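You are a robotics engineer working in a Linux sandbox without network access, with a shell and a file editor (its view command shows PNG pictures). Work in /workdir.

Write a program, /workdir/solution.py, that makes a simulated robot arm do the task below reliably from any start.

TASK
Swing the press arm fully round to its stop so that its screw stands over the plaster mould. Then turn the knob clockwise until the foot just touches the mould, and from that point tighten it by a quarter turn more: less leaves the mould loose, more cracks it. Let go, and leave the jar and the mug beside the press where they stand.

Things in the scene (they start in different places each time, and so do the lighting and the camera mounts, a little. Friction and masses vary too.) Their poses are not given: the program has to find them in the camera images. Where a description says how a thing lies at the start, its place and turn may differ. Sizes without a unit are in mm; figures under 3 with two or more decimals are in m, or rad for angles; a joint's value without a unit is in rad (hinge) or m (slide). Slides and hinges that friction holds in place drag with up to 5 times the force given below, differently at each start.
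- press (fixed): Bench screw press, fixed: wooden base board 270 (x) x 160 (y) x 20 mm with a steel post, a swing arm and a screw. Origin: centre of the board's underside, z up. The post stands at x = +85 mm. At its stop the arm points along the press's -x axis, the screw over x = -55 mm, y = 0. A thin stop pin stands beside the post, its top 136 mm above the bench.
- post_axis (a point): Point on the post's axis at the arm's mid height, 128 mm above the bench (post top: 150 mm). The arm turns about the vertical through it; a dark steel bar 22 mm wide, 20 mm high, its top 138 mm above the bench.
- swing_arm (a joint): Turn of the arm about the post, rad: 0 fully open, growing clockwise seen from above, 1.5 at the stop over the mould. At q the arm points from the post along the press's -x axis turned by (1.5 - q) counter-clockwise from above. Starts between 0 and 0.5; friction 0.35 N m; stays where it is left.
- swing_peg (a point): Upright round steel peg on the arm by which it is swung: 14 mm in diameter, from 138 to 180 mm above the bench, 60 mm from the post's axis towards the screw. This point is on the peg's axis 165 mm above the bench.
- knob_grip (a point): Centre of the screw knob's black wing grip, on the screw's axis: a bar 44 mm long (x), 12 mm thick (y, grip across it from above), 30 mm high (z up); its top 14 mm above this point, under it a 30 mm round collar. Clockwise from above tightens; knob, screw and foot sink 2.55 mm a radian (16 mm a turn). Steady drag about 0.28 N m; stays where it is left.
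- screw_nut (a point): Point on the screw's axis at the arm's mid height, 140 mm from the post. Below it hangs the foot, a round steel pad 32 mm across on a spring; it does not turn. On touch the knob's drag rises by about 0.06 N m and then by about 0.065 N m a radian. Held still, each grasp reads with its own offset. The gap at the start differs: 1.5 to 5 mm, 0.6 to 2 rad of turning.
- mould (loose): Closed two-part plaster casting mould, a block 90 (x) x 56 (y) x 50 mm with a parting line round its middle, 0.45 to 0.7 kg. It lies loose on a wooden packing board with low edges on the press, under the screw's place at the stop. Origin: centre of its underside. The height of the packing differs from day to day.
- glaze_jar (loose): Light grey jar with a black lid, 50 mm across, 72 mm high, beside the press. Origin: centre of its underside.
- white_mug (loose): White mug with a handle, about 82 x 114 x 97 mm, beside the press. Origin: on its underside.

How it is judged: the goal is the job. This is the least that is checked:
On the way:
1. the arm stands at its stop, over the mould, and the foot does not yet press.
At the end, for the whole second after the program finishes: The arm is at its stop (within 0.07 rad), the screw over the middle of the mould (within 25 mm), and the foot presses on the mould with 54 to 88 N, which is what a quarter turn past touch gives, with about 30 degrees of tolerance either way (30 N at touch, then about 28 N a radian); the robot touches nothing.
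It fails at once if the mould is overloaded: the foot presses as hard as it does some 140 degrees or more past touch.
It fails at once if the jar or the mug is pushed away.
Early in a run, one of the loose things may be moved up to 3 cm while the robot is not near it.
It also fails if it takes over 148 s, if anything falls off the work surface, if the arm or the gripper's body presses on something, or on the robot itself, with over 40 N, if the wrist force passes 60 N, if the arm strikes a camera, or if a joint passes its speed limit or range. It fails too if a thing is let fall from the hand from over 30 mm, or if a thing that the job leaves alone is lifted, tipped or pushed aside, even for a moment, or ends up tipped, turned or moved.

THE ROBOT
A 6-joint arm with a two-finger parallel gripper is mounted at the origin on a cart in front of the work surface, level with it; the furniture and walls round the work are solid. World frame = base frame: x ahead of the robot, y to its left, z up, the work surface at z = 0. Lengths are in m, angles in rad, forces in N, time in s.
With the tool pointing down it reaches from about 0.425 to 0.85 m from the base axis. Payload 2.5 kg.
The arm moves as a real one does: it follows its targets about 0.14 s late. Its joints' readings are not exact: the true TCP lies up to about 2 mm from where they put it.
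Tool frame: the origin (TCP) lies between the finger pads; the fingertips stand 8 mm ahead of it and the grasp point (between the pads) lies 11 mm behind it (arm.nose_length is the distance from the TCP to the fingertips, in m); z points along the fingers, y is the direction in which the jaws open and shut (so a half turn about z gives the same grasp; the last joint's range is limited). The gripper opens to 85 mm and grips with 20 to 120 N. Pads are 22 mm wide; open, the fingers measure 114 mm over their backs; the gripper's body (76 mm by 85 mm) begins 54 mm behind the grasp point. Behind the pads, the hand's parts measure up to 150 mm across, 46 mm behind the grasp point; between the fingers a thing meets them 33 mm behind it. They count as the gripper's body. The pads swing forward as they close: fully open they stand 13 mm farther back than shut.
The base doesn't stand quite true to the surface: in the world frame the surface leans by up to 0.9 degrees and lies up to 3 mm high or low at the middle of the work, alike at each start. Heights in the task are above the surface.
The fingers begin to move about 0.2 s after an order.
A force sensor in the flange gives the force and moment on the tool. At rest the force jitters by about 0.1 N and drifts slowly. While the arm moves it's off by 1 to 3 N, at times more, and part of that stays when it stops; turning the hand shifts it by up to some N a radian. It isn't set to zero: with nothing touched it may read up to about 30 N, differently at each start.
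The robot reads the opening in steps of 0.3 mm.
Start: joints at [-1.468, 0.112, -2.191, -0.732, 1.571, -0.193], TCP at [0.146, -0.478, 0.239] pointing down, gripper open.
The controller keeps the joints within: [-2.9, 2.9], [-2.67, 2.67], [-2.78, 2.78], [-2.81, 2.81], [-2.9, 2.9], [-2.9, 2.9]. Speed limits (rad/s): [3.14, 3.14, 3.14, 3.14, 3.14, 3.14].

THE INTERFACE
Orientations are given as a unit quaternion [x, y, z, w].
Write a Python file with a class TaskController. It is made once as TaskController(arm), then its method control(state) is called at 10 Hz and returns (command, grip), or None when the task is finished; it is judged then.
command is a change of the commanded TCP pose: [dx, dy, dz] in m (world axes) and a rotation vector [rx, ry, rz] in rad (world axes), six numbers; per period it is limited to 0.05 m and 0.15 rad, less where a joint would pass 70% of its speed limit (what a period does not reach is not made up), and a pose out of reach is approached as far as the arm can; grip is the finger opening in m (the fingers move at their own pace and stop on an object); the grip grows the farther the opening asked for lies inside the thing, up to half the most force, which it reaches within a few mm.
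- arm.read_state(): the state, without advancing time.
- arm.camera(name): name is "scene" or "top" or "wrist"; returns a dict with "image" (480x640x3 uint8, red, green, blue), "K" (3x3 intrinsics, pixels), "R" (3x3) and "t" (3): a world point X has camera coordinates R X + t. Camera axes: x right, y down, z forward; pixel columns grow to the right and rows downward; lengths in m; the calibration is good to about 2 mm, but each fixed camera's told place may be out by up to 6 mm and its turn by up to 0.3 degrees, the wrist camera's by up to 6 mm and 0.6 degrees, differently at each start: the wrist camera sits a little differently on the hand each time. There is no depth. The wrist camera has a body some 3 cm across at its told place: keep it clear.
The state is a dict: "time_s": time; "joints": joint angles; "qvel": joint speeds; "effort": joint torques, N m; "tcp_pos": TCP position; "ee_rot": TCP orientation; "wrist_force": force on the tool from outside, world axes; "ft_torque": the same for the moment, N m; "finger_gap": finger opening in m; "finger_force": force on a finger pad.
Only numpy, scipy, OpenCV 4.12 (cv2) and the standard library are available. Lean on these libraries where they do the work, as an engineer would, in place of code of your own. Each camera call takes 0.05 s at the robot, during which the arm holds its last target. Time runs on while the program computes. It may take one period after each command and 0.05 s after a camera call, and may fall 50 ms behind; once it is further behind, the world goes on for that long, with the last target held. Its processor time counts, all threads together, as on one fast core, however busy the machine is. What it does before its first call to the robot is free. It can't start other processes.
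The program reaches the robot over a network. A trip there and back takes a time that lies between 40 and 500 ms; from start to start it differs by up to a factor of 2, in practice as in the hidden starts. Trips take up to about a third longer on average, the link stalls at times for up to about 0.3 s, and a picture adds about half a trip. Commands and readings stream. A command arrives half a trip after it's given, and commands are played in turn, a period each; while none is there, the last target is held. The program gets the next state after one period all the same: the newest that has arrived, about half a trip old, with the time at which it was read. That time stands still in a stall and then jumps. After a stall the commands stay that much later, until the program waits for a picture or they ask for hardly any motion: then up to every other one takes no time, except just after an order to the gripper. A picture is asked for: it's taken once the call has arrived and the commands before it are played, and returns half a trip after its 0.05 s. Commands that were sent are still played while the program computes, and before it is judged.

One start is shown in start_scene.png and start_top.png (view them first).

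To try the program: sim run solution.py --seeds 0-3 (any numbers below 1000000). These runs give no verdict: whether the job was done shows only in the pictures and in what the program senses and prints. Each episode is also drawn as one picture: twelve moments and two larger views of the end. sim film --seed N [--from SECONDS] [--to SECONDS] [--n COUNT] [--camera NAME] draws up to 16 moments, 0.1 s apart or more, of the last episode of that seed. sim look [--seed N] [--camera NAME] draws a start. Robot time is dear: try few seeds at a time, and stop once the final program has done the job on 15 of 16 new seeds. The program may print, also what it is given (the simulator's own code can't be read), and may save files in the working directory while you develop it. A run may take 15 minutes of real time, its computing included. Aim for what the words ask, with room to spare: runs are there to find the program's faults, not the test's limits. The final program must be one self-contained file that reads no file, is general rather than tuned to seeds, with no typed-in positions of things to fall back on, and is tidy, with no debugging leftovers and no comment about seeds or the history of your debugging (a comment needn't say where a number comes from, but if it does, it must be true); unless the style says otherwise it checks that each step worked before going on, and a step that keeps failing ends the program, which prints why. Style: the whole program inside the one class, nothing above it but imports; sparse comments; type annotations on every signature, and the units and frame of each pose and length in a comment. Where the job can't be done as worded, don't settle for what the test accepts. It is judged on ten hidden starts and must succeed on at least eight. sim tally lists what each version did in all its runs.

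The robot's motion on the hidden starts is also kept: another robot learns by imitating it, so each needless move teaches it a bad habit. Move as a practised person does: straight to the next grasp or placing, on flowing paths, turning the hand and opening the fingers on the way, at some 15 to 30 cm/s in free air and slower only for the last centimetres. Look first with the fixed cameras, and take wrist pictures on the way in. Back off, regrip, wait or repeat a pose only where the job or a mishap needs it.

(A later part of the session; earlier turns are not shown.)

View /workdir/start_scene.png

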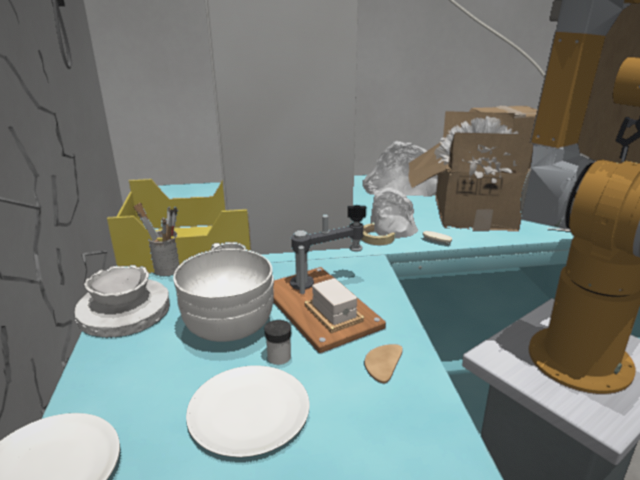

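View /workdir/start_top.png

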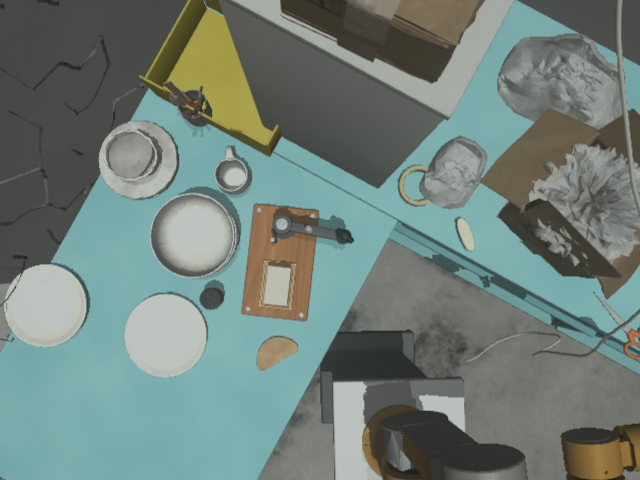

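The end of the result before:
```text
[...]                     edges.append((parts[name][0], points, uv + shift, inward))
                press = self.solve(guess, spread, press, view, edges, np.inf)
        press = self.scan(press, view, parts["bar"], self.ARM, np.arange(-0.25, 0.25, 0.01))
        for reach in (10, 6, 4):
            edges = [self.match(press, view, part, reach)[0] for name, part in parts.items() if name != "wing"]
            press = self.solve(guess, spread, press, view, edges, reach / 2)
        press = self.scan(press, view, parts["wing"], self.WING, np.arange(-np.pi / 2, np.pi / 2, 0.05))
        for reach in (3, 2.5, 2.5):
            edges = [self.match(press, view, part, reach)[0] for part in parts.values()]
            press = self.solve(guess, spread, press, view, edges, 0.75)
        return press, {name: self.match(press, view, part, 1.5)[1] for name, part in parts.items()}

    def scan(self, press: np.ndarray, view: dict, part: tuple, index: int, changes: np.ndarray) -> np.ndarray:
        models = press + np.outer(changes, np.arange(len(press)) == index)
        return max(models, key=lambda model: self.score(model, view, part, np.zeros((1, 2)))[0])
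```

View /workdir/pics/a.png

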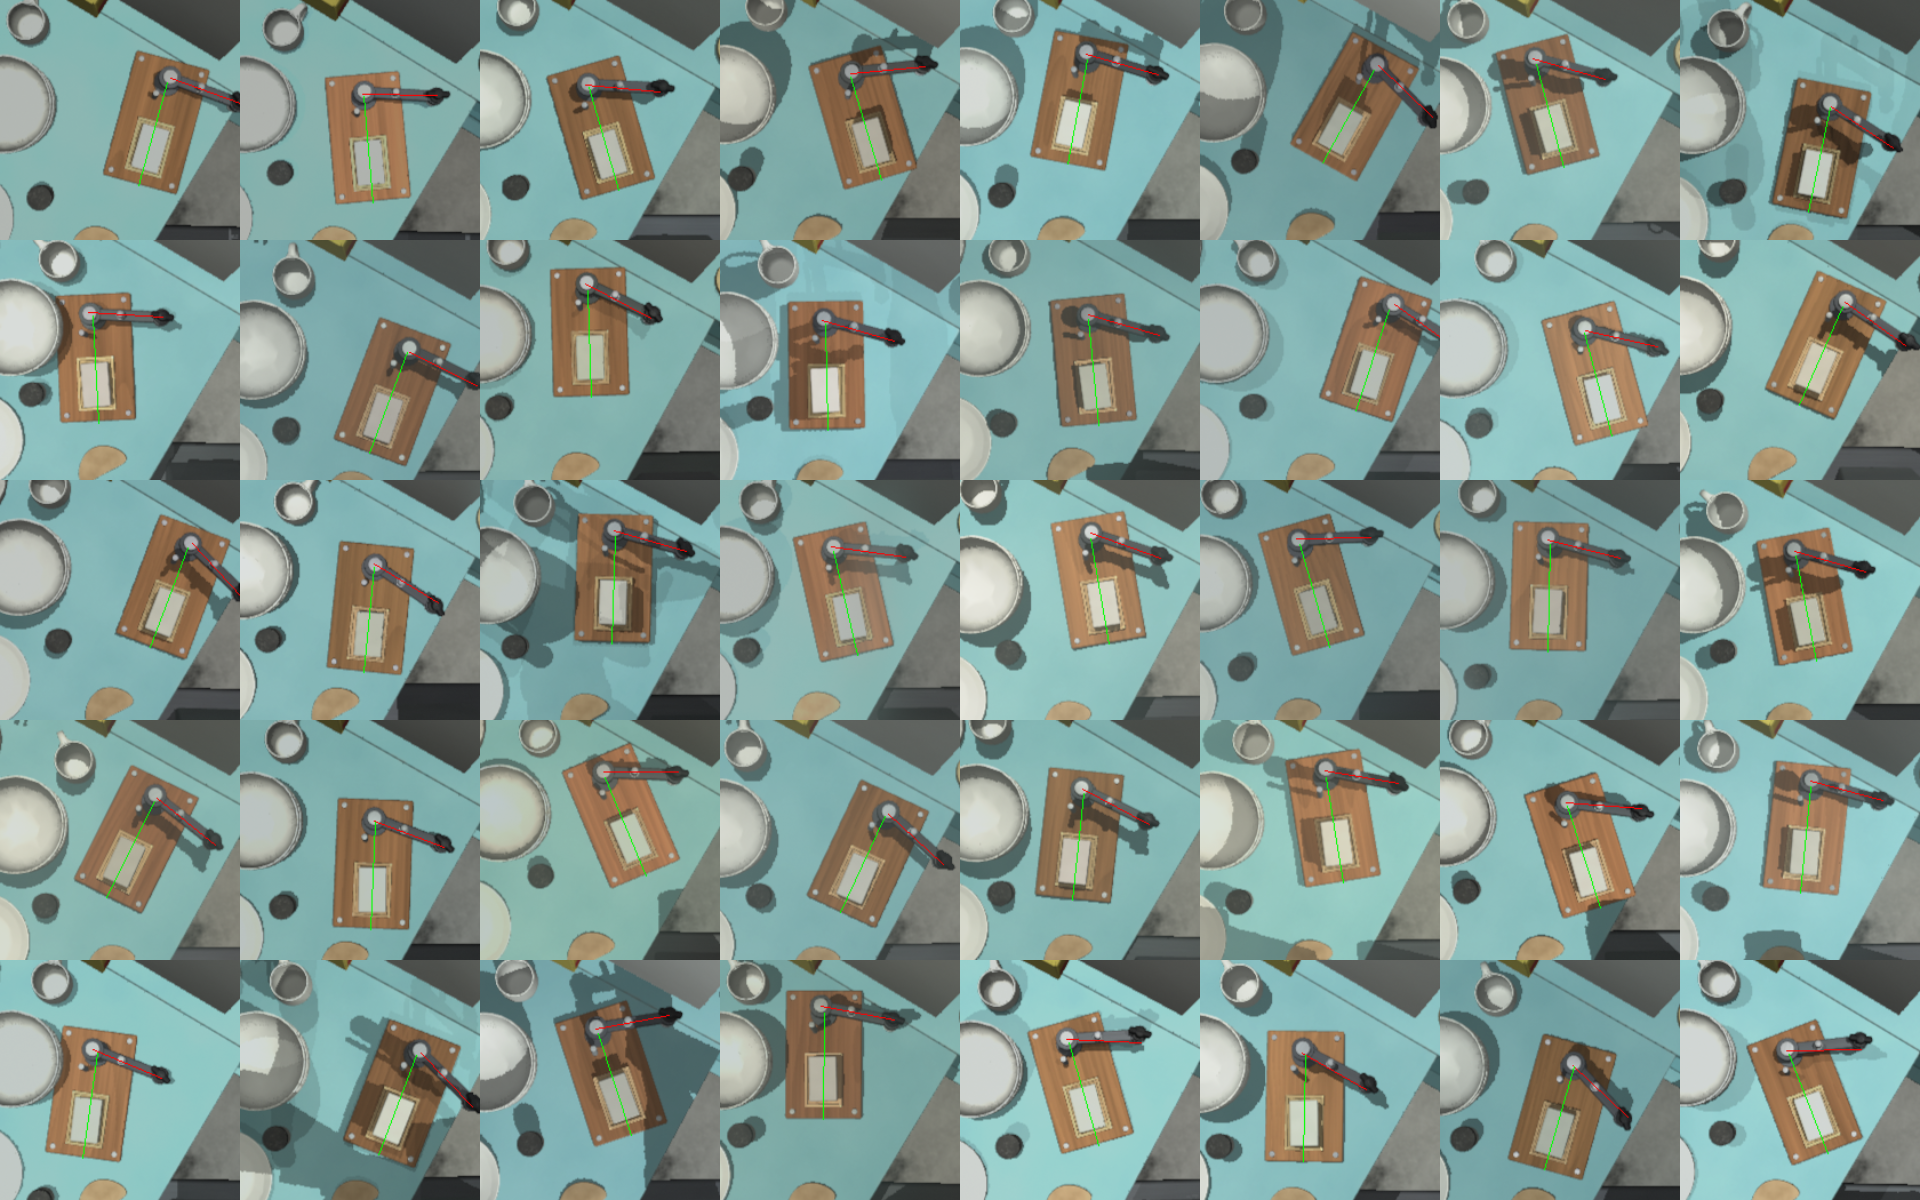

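```bash
cd /workdir; sim run solution.py --seeds 300-303
```

```text
seed 300: ran (20.05 s, 0.47 s of it while the program computed)
  peaks (forces smoothed over 0.04 s; joint_speed as a share of its limit): {'wrist_N': 36.69, 'joint_speed': 0.42}
  printed:
    Touch after 1.04 rad, tightened by 1.57 rad; drag 0.28 to 0.48 N m
seed 301: ran (20.77 s, 0.5 s of it while the program computed)
  peaks (forces smoothed over 0.04 s; joint_speed as a share of its limit): {'wrist_N': 25.96, 'joint_speed': 0.45}
  printed:
    Touch after 1.50 rad, tightened by 1.57 rad; drag 0.29 to 0.48 N m
seed 302: ran (20.92 s, 0.47 s of it while the program computed)
  peaks (forces smoothed over 0.04 s; joint_speed as a share of its limit): {'wrist_N': 26.21, 'joint_speed': 0.44}
  printed:
    Touch after 1.34 rad, tightened by 1.57 rad; drag 0.28 to 0.49 N m
seed 303: ran (21.33 s, 0.47 s of it while the program computed)
  peaks (forces smoothed over 0.04 s; joint_speed as a share of its limit): {'wrist_N': 30.27, 'joint_speed': 0.44}
  printed:
    Touch after 1.76 rad, tightened by 1.57 rad; drag 0.28 to 0.48 N m
seed 300 drawn, picture: /workdir/pics/film_36_300.png
seed 301 drawn, picture: /workdir/pics/film_36_301.png
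seed 302 drawn, picture: /workdir/pics/film_36_302.png
seed 303 drawn, picture: /workdir/pics/film_36_303.png
4 run
```

View /workdir/pics/film_36_300.png

```bash
cd /workdir; sim run solution.py --seeds 304-309
```

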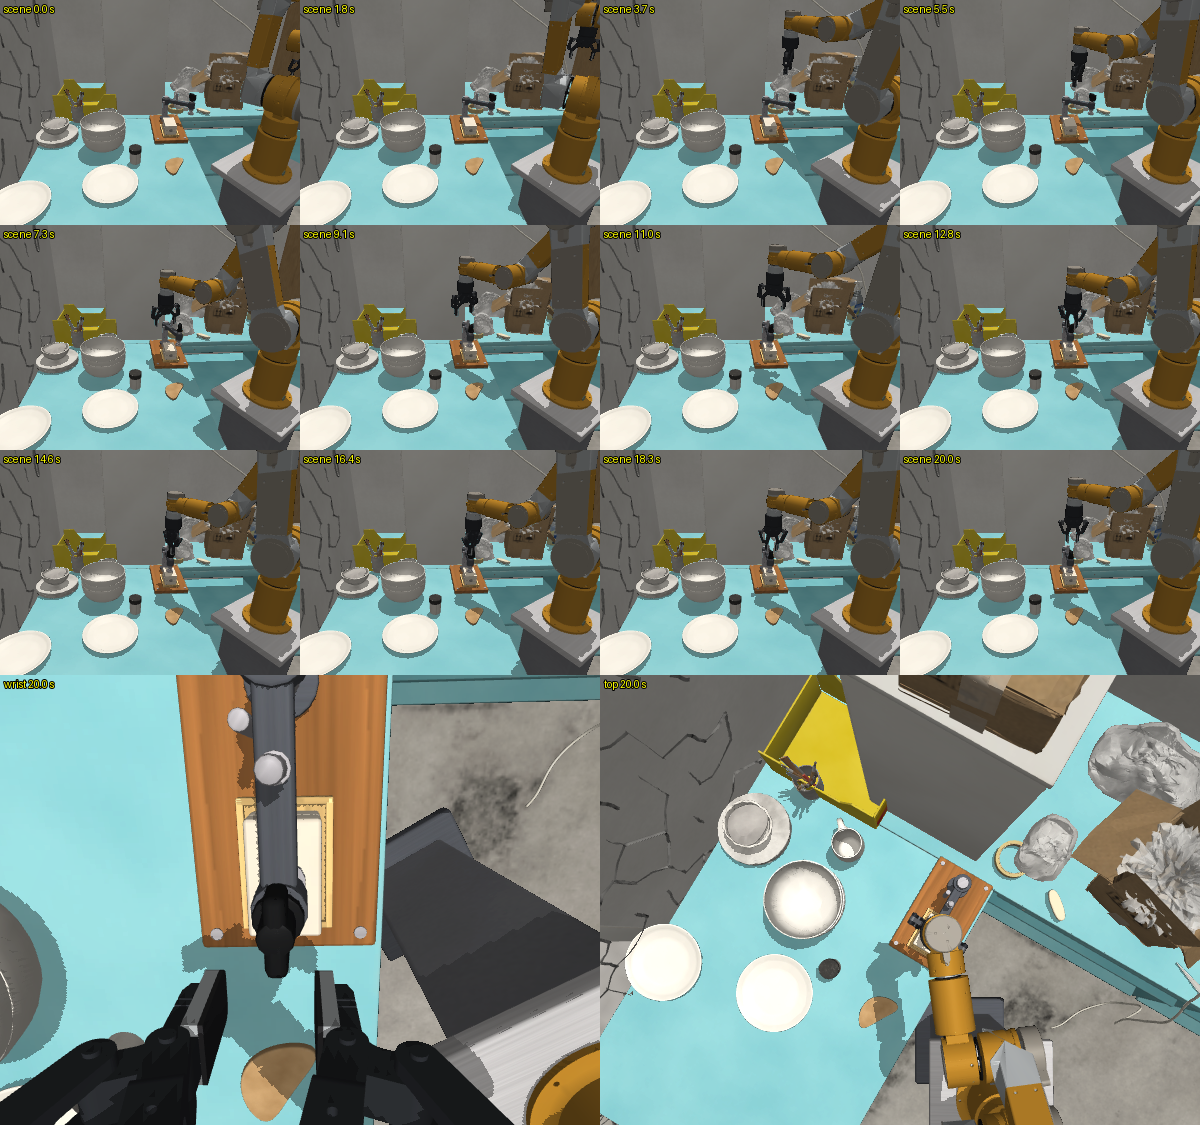

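```text
seed 304: ran (23.22 s, 0.51 s of it while the program computed)
  peaks (forces smoothed over 0.04 s; joint_speed as a share of its limit): {'wrist_N': 32.43, 'joint_speed': 0.44}
  printed:
    Touch after 1.82 rad, tightened by 1.57 rad; drag 0.28 to 0.48 N m
seed 305: ran (20.67 s, 0.48 s of it while the program computed)
  peaks (forces smoothed over 0.04 s; joint_speed as a share of its limit): {'wrist_N': 30.83, 'joint_speed': 0.28}
  printed:
    Touch after 1.26 rad, tightened by 1.57 rad; drag 0.28 to 0.49 N m
seed 306: ran (20.03 s, 0.47 s of it while the program computed)
  peaks (forces smoothed over 0.04 s; joint_speed as a share of its limit): {'wrist_N': 29.76, 'joint_speed': 0.28}
  printed:
    Touch after 1.18 rad, tightened by 1.57 rad; drag 0.28 to 0.47 N m
seed 307: ran (22.8 s, 0.45 s of it while the program computed)
  peaks (forces smoothed over 0.04 s; joint_speed as a share of its limit): {'wrist_N': 26.08, 'joint_speed': 0.44}
  printed:
    Touch after 1.70 rad, tightened by 1.57 rad; drag 0.28 to 0.47 N m
seed 308: ran (20.92 s, 0.47 s of it while the program computed)
  peaks (forces smoothed over 0.04 s; joint_speed as a share of its limit): {'wrist_N': 30.73, 'joint_speed': 0.43}
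  printed:
    Touch after 1.38 rad, tightened by 1.57 rad; drag 0.28 to 0.50 N m
seed 309: ran (22.58 s, 0.46 s of it while the program computed)
  peaks (forces smoothed over 0.04 s; joint_speed as a share of its limit): {'wrist_N': 31.54, 'joint_speed': 0.45}
  printed:
    Touch after 1.18 rad, tightened by 1.57 rad; drag 0.28 to 0.47 N m
seed 304 drawn, picture: /workdir/pics/film_42_304.png
seed 305 drawn, picture: /workdir/pics/film_42_305.png
seed 306 drawn, picture: /workdir/pics/film_42_306.png
seed 307 drawn, picture: /workdir/pics/film_42_307.png
seed 308 drawn, picture: /workdir/pics/film_42_308.png
seed 309 drawn, picture: /workdir/pics/film_42_309.png
6 run
```

```bash
cd /workdir; sim run solution.py --seeds 310-315 | grep -v drawn; python3 - <<'E'
import cv2,glob,numpy as np
W=[];S=[]
for s in range(300,316):
    im=cv2.imread(sorted(glob.glob(f'pics/film_*_{s}.png'))[-1])
    w=cv2.resize(im[675:,:600],(480,360),interpolation=cv2.INTER_AREA); cv2.putText(w,str(s),(5,40),0,.8,(0,0,255),2); W.append(w)
    S.append(cv2.resize(np.hstack([im[70:190,70:200],im[520:640,970:1100]]),(480,222),interpolation=cv2.INTER_CUBIC))
for n,L in(('a',W),('b',S)): cv2.imwrite(f'pics/{n}.png',np.vstack([np.hstack(L[i:i+4]) for i in range(0,16,4)]))
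E
sim tally
```

View /workdir/pics/a.png

View /workdir/pics/b.png

```text
seed 310: ran (22.67 s, 0.47 s of it while the program computed)
  peaks (forces smoothed over 0.04 s; joint_speed as a share of its limit): {'wrist_N': 25.69, 'joint_speed': 0.44}
  printed:
    Touch after 1.44 rad, tightened by 1.57 rad; drag 0.28 to 0.47 N m
seed 311: ran (20.12 s, 0.45 s of it while the program computed)
  peaks (forces smoothed over 0.04 s; joint_speed as a share of its limit): {'wrist_N': 14.59, 'joint_speed': 0.44}
  printed:
    Touch after 1.00 rad, tightened by 1.57 rad; drag 0.28 to 0.49 N m
seed 312: ran (22.08 s, 0.45 s of it while the program computed)
  peaks (forces smoothed over 0.04 s; joint_speed as a share of its limit): {'wrist_N': 19.07, 'joint_speed': 0.45}
  printed:
    Touch after 1.62 rad, tightened by 1.57 rad; drag 0.28 to 0.48 N m
seed 313: ran (22.35 s, 0.5 s of it while the program computed)
  peaks (forces smoothed over 0.04 s; joint_speed as a share of its limit): {'wrist_N': 20.23, 'joint_speed': 0.42}
  printed:
    Touch after 1.32 rad, tightened by 1.57 rad; drag 0.28 to 0.48 N m
seed 314: ran (21.15 s, 0.49 s of it while the program computed)
  peaks (forces smoothed over 0.04 s; joint_speed as a share of its limit): {'wrist_N': 29.56, 'joint_speed': 0.43}
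  printed:
    Touch after 1.26 rad, tightened by 1.57 rad; drag 0.28 to 0.47 N m
seed 315: ran (25.2 s, 0.46 s of it while the program computed)
  peaks (forces smoothed over 0.04 s; joint_speed as a share of its limit): {'wrist_N': 17.41, 'joint_speed': 0.43}
  printed:
    Touch after 1.78 rad, tightened by 1.57 rad; drag 0.28 to 0.47 N m
6 run
version 1, probe.py: 8 runs, on seeds 0-7; peak wrist force 0 N, highest fall 0 mm, largest shift of a thing to be left alone 0 mm
version 2, probe2.py: 3 runs, on seeds 0-2; peak wrist force 2 N, highest fall 0 mm, largest shift of a thing to be left alone 0 mm
version 3, dev.py: 1 runs, on seeds 0; peak wrist force 58 N, highest fall 0 mm, largest shift of a thing to be left alone 0 mm
version 4, dev.py: 4 runs, on seeds 1-4; peak wrist force 61 N, highest fall 0 mm, largest shift of a thing to be left alone 0 mm
version 5, dev.py: 4 runs, on seeds 1-4; peak wrist force 60 N, highest fall 0 mm, largest shift of a thing to be left alone 0 mm
version 6, dev.py: 4 runs, on seeds 1-4; peak wrist force 39 N, highest fall 0 mm, largest shift of a thing to be left alone 0 mm
version 7, dev.py: 4 runs, on seeds 2,5-7; peak wrist force 30 N, highest fall 0 mm, largest shift of a thing to be left alone 0 mm
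version 8, dev.py: 4 runs, on seeds 5-6,8-9; peak wrist force 32 N, highest fall 0 mm, largest shift of a thing to be left alone 0 mm
version 9, solution.py as it stands: 16 runs, on seeds 300-315; peak wrist force 37 N, highest fall 0 mm, largest shift of a thing to be left alone 0 mm
```

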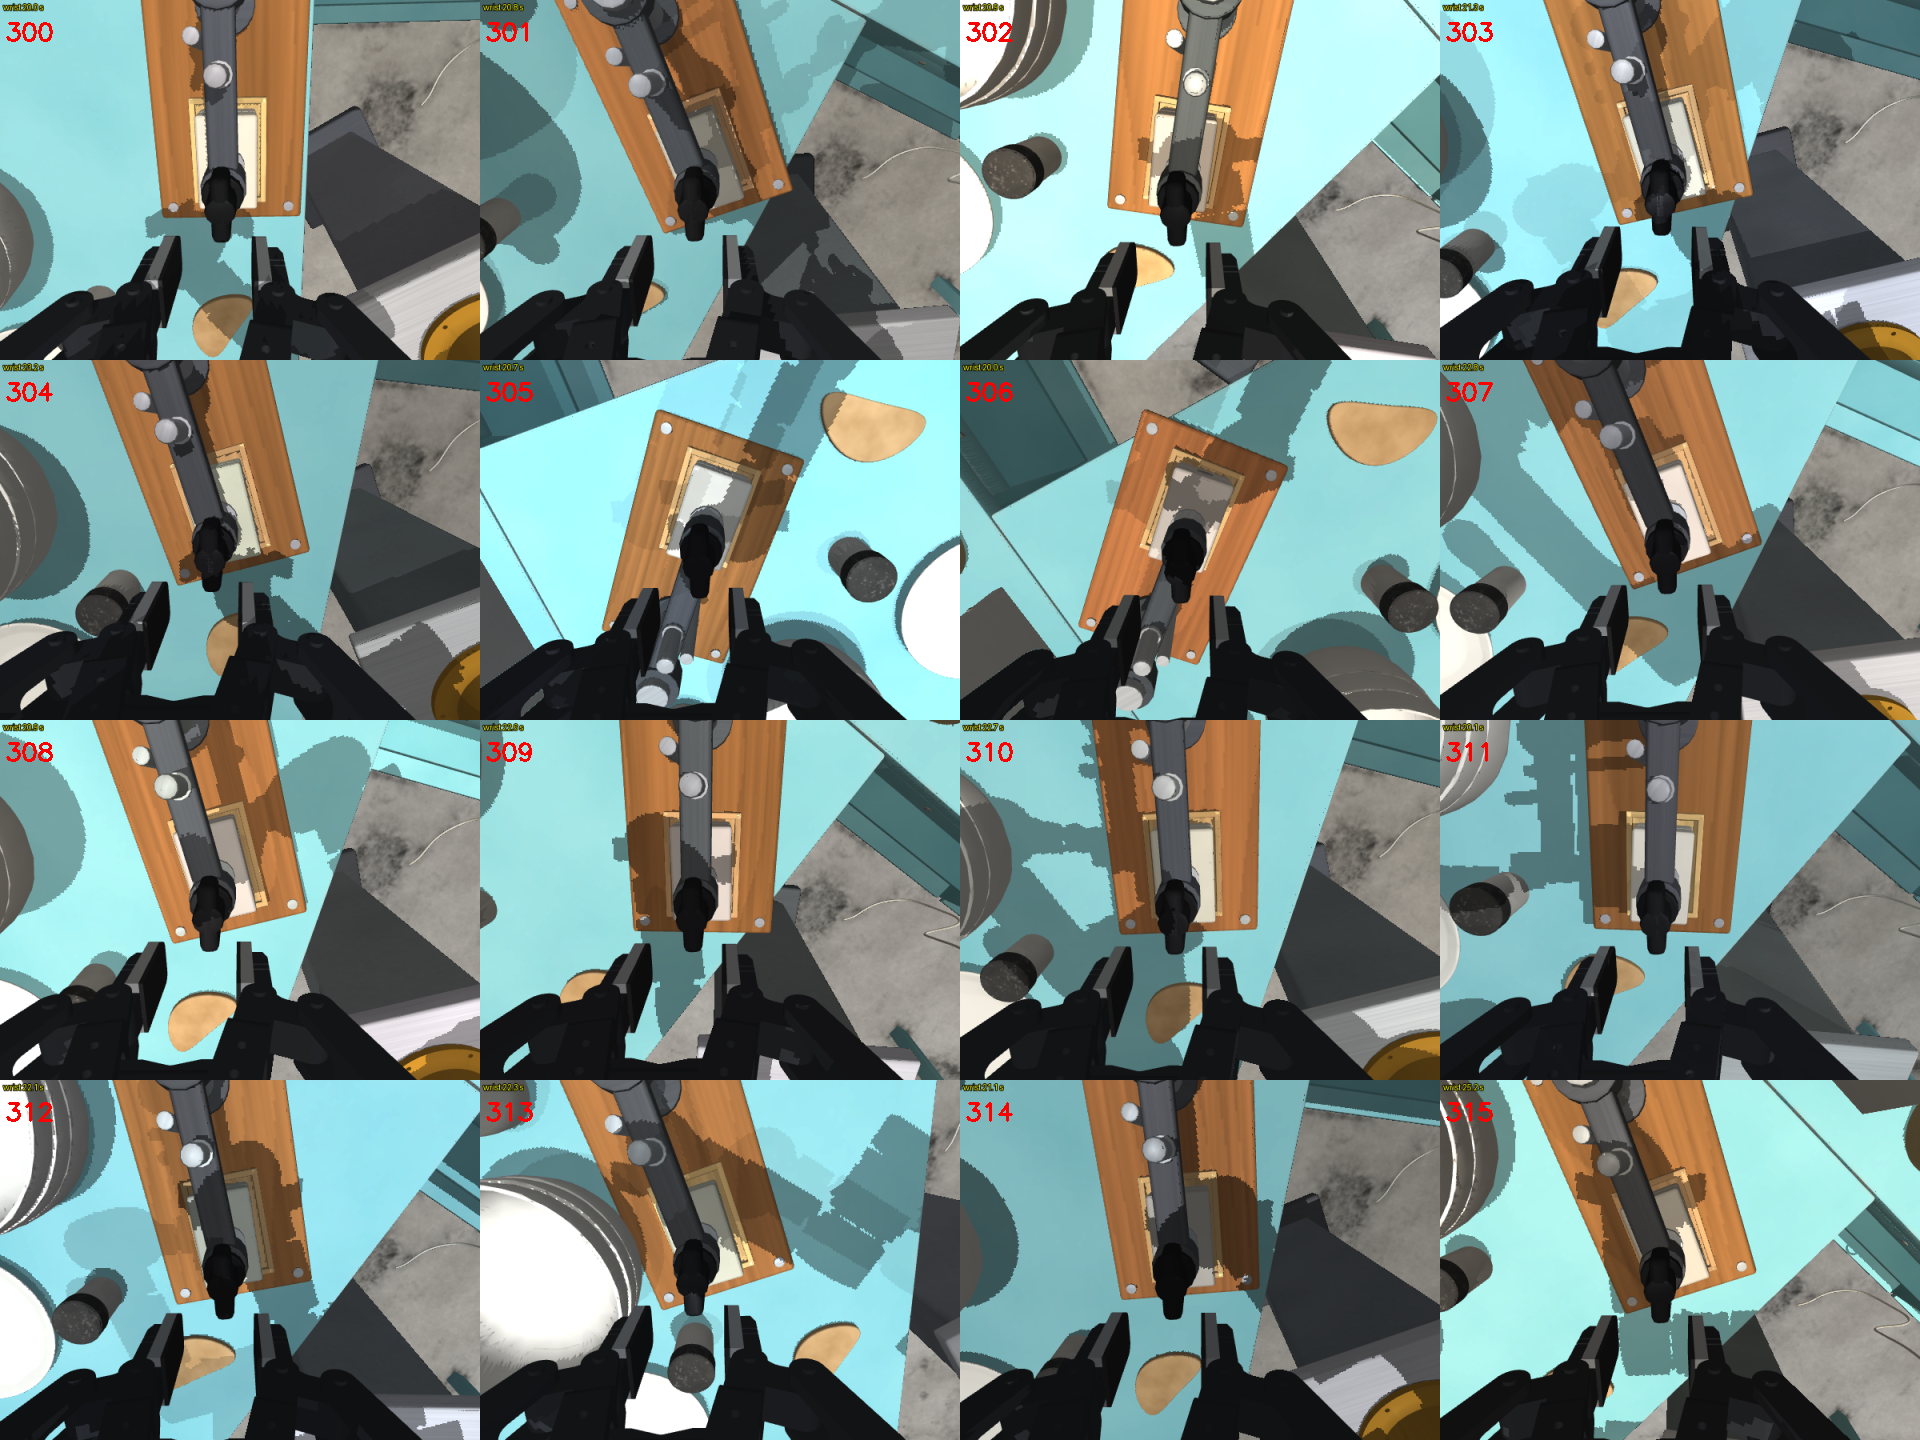

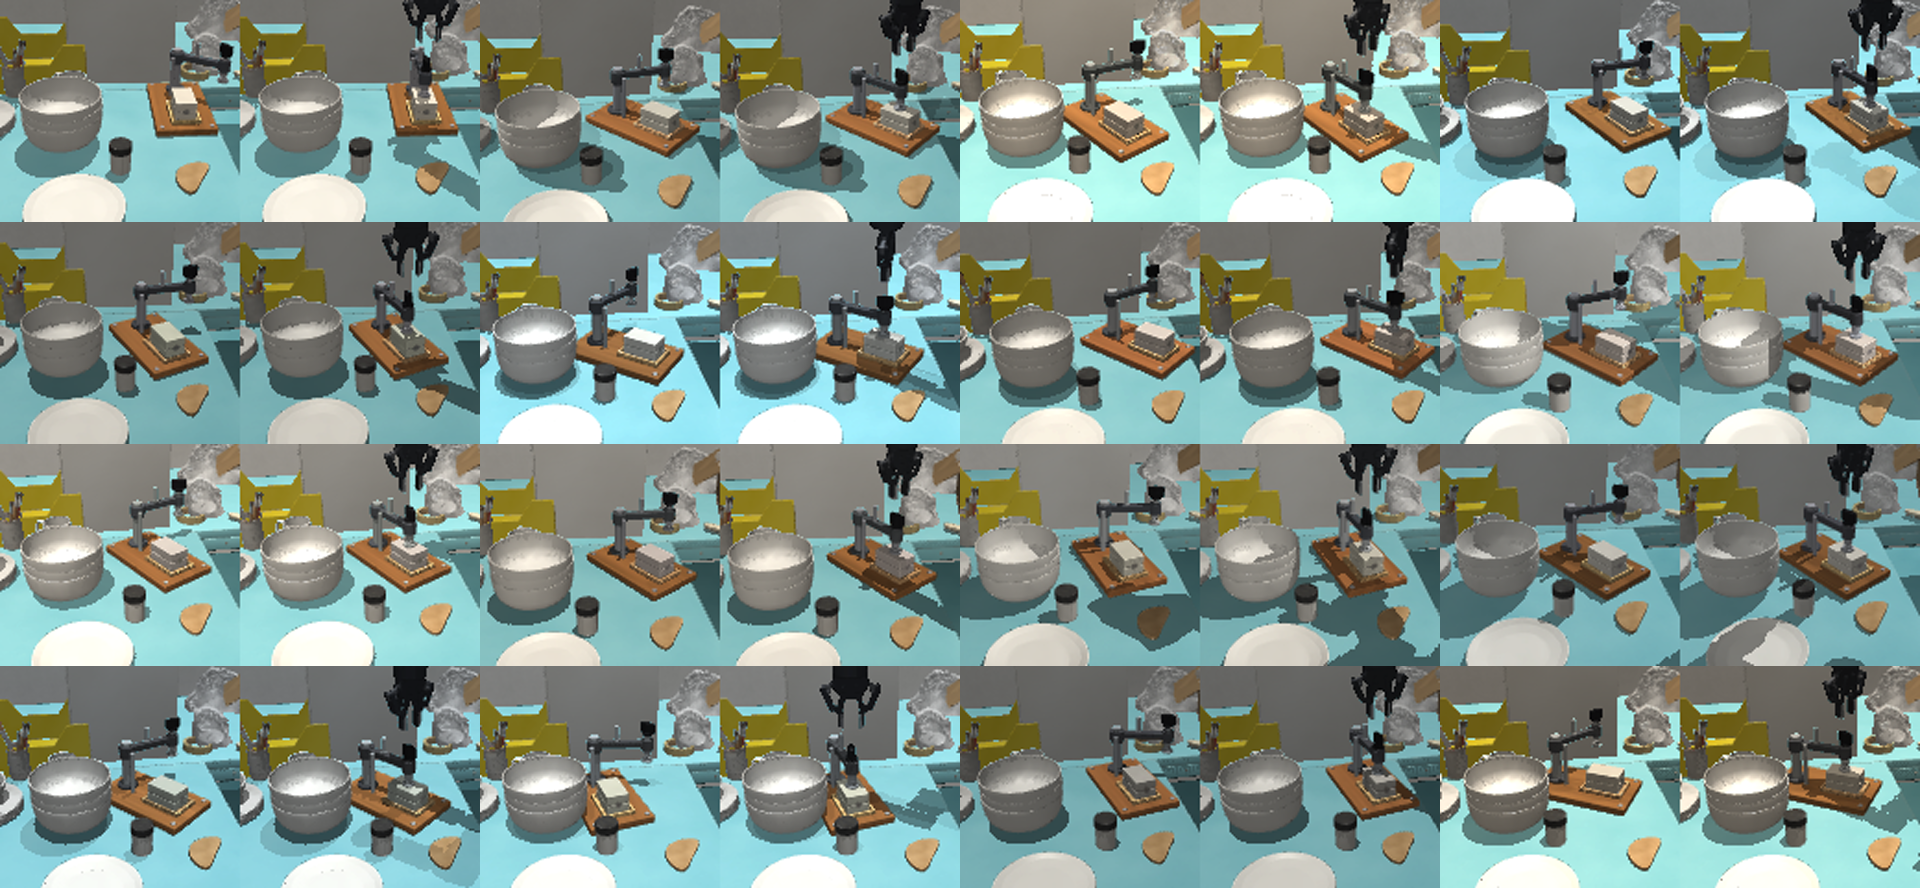

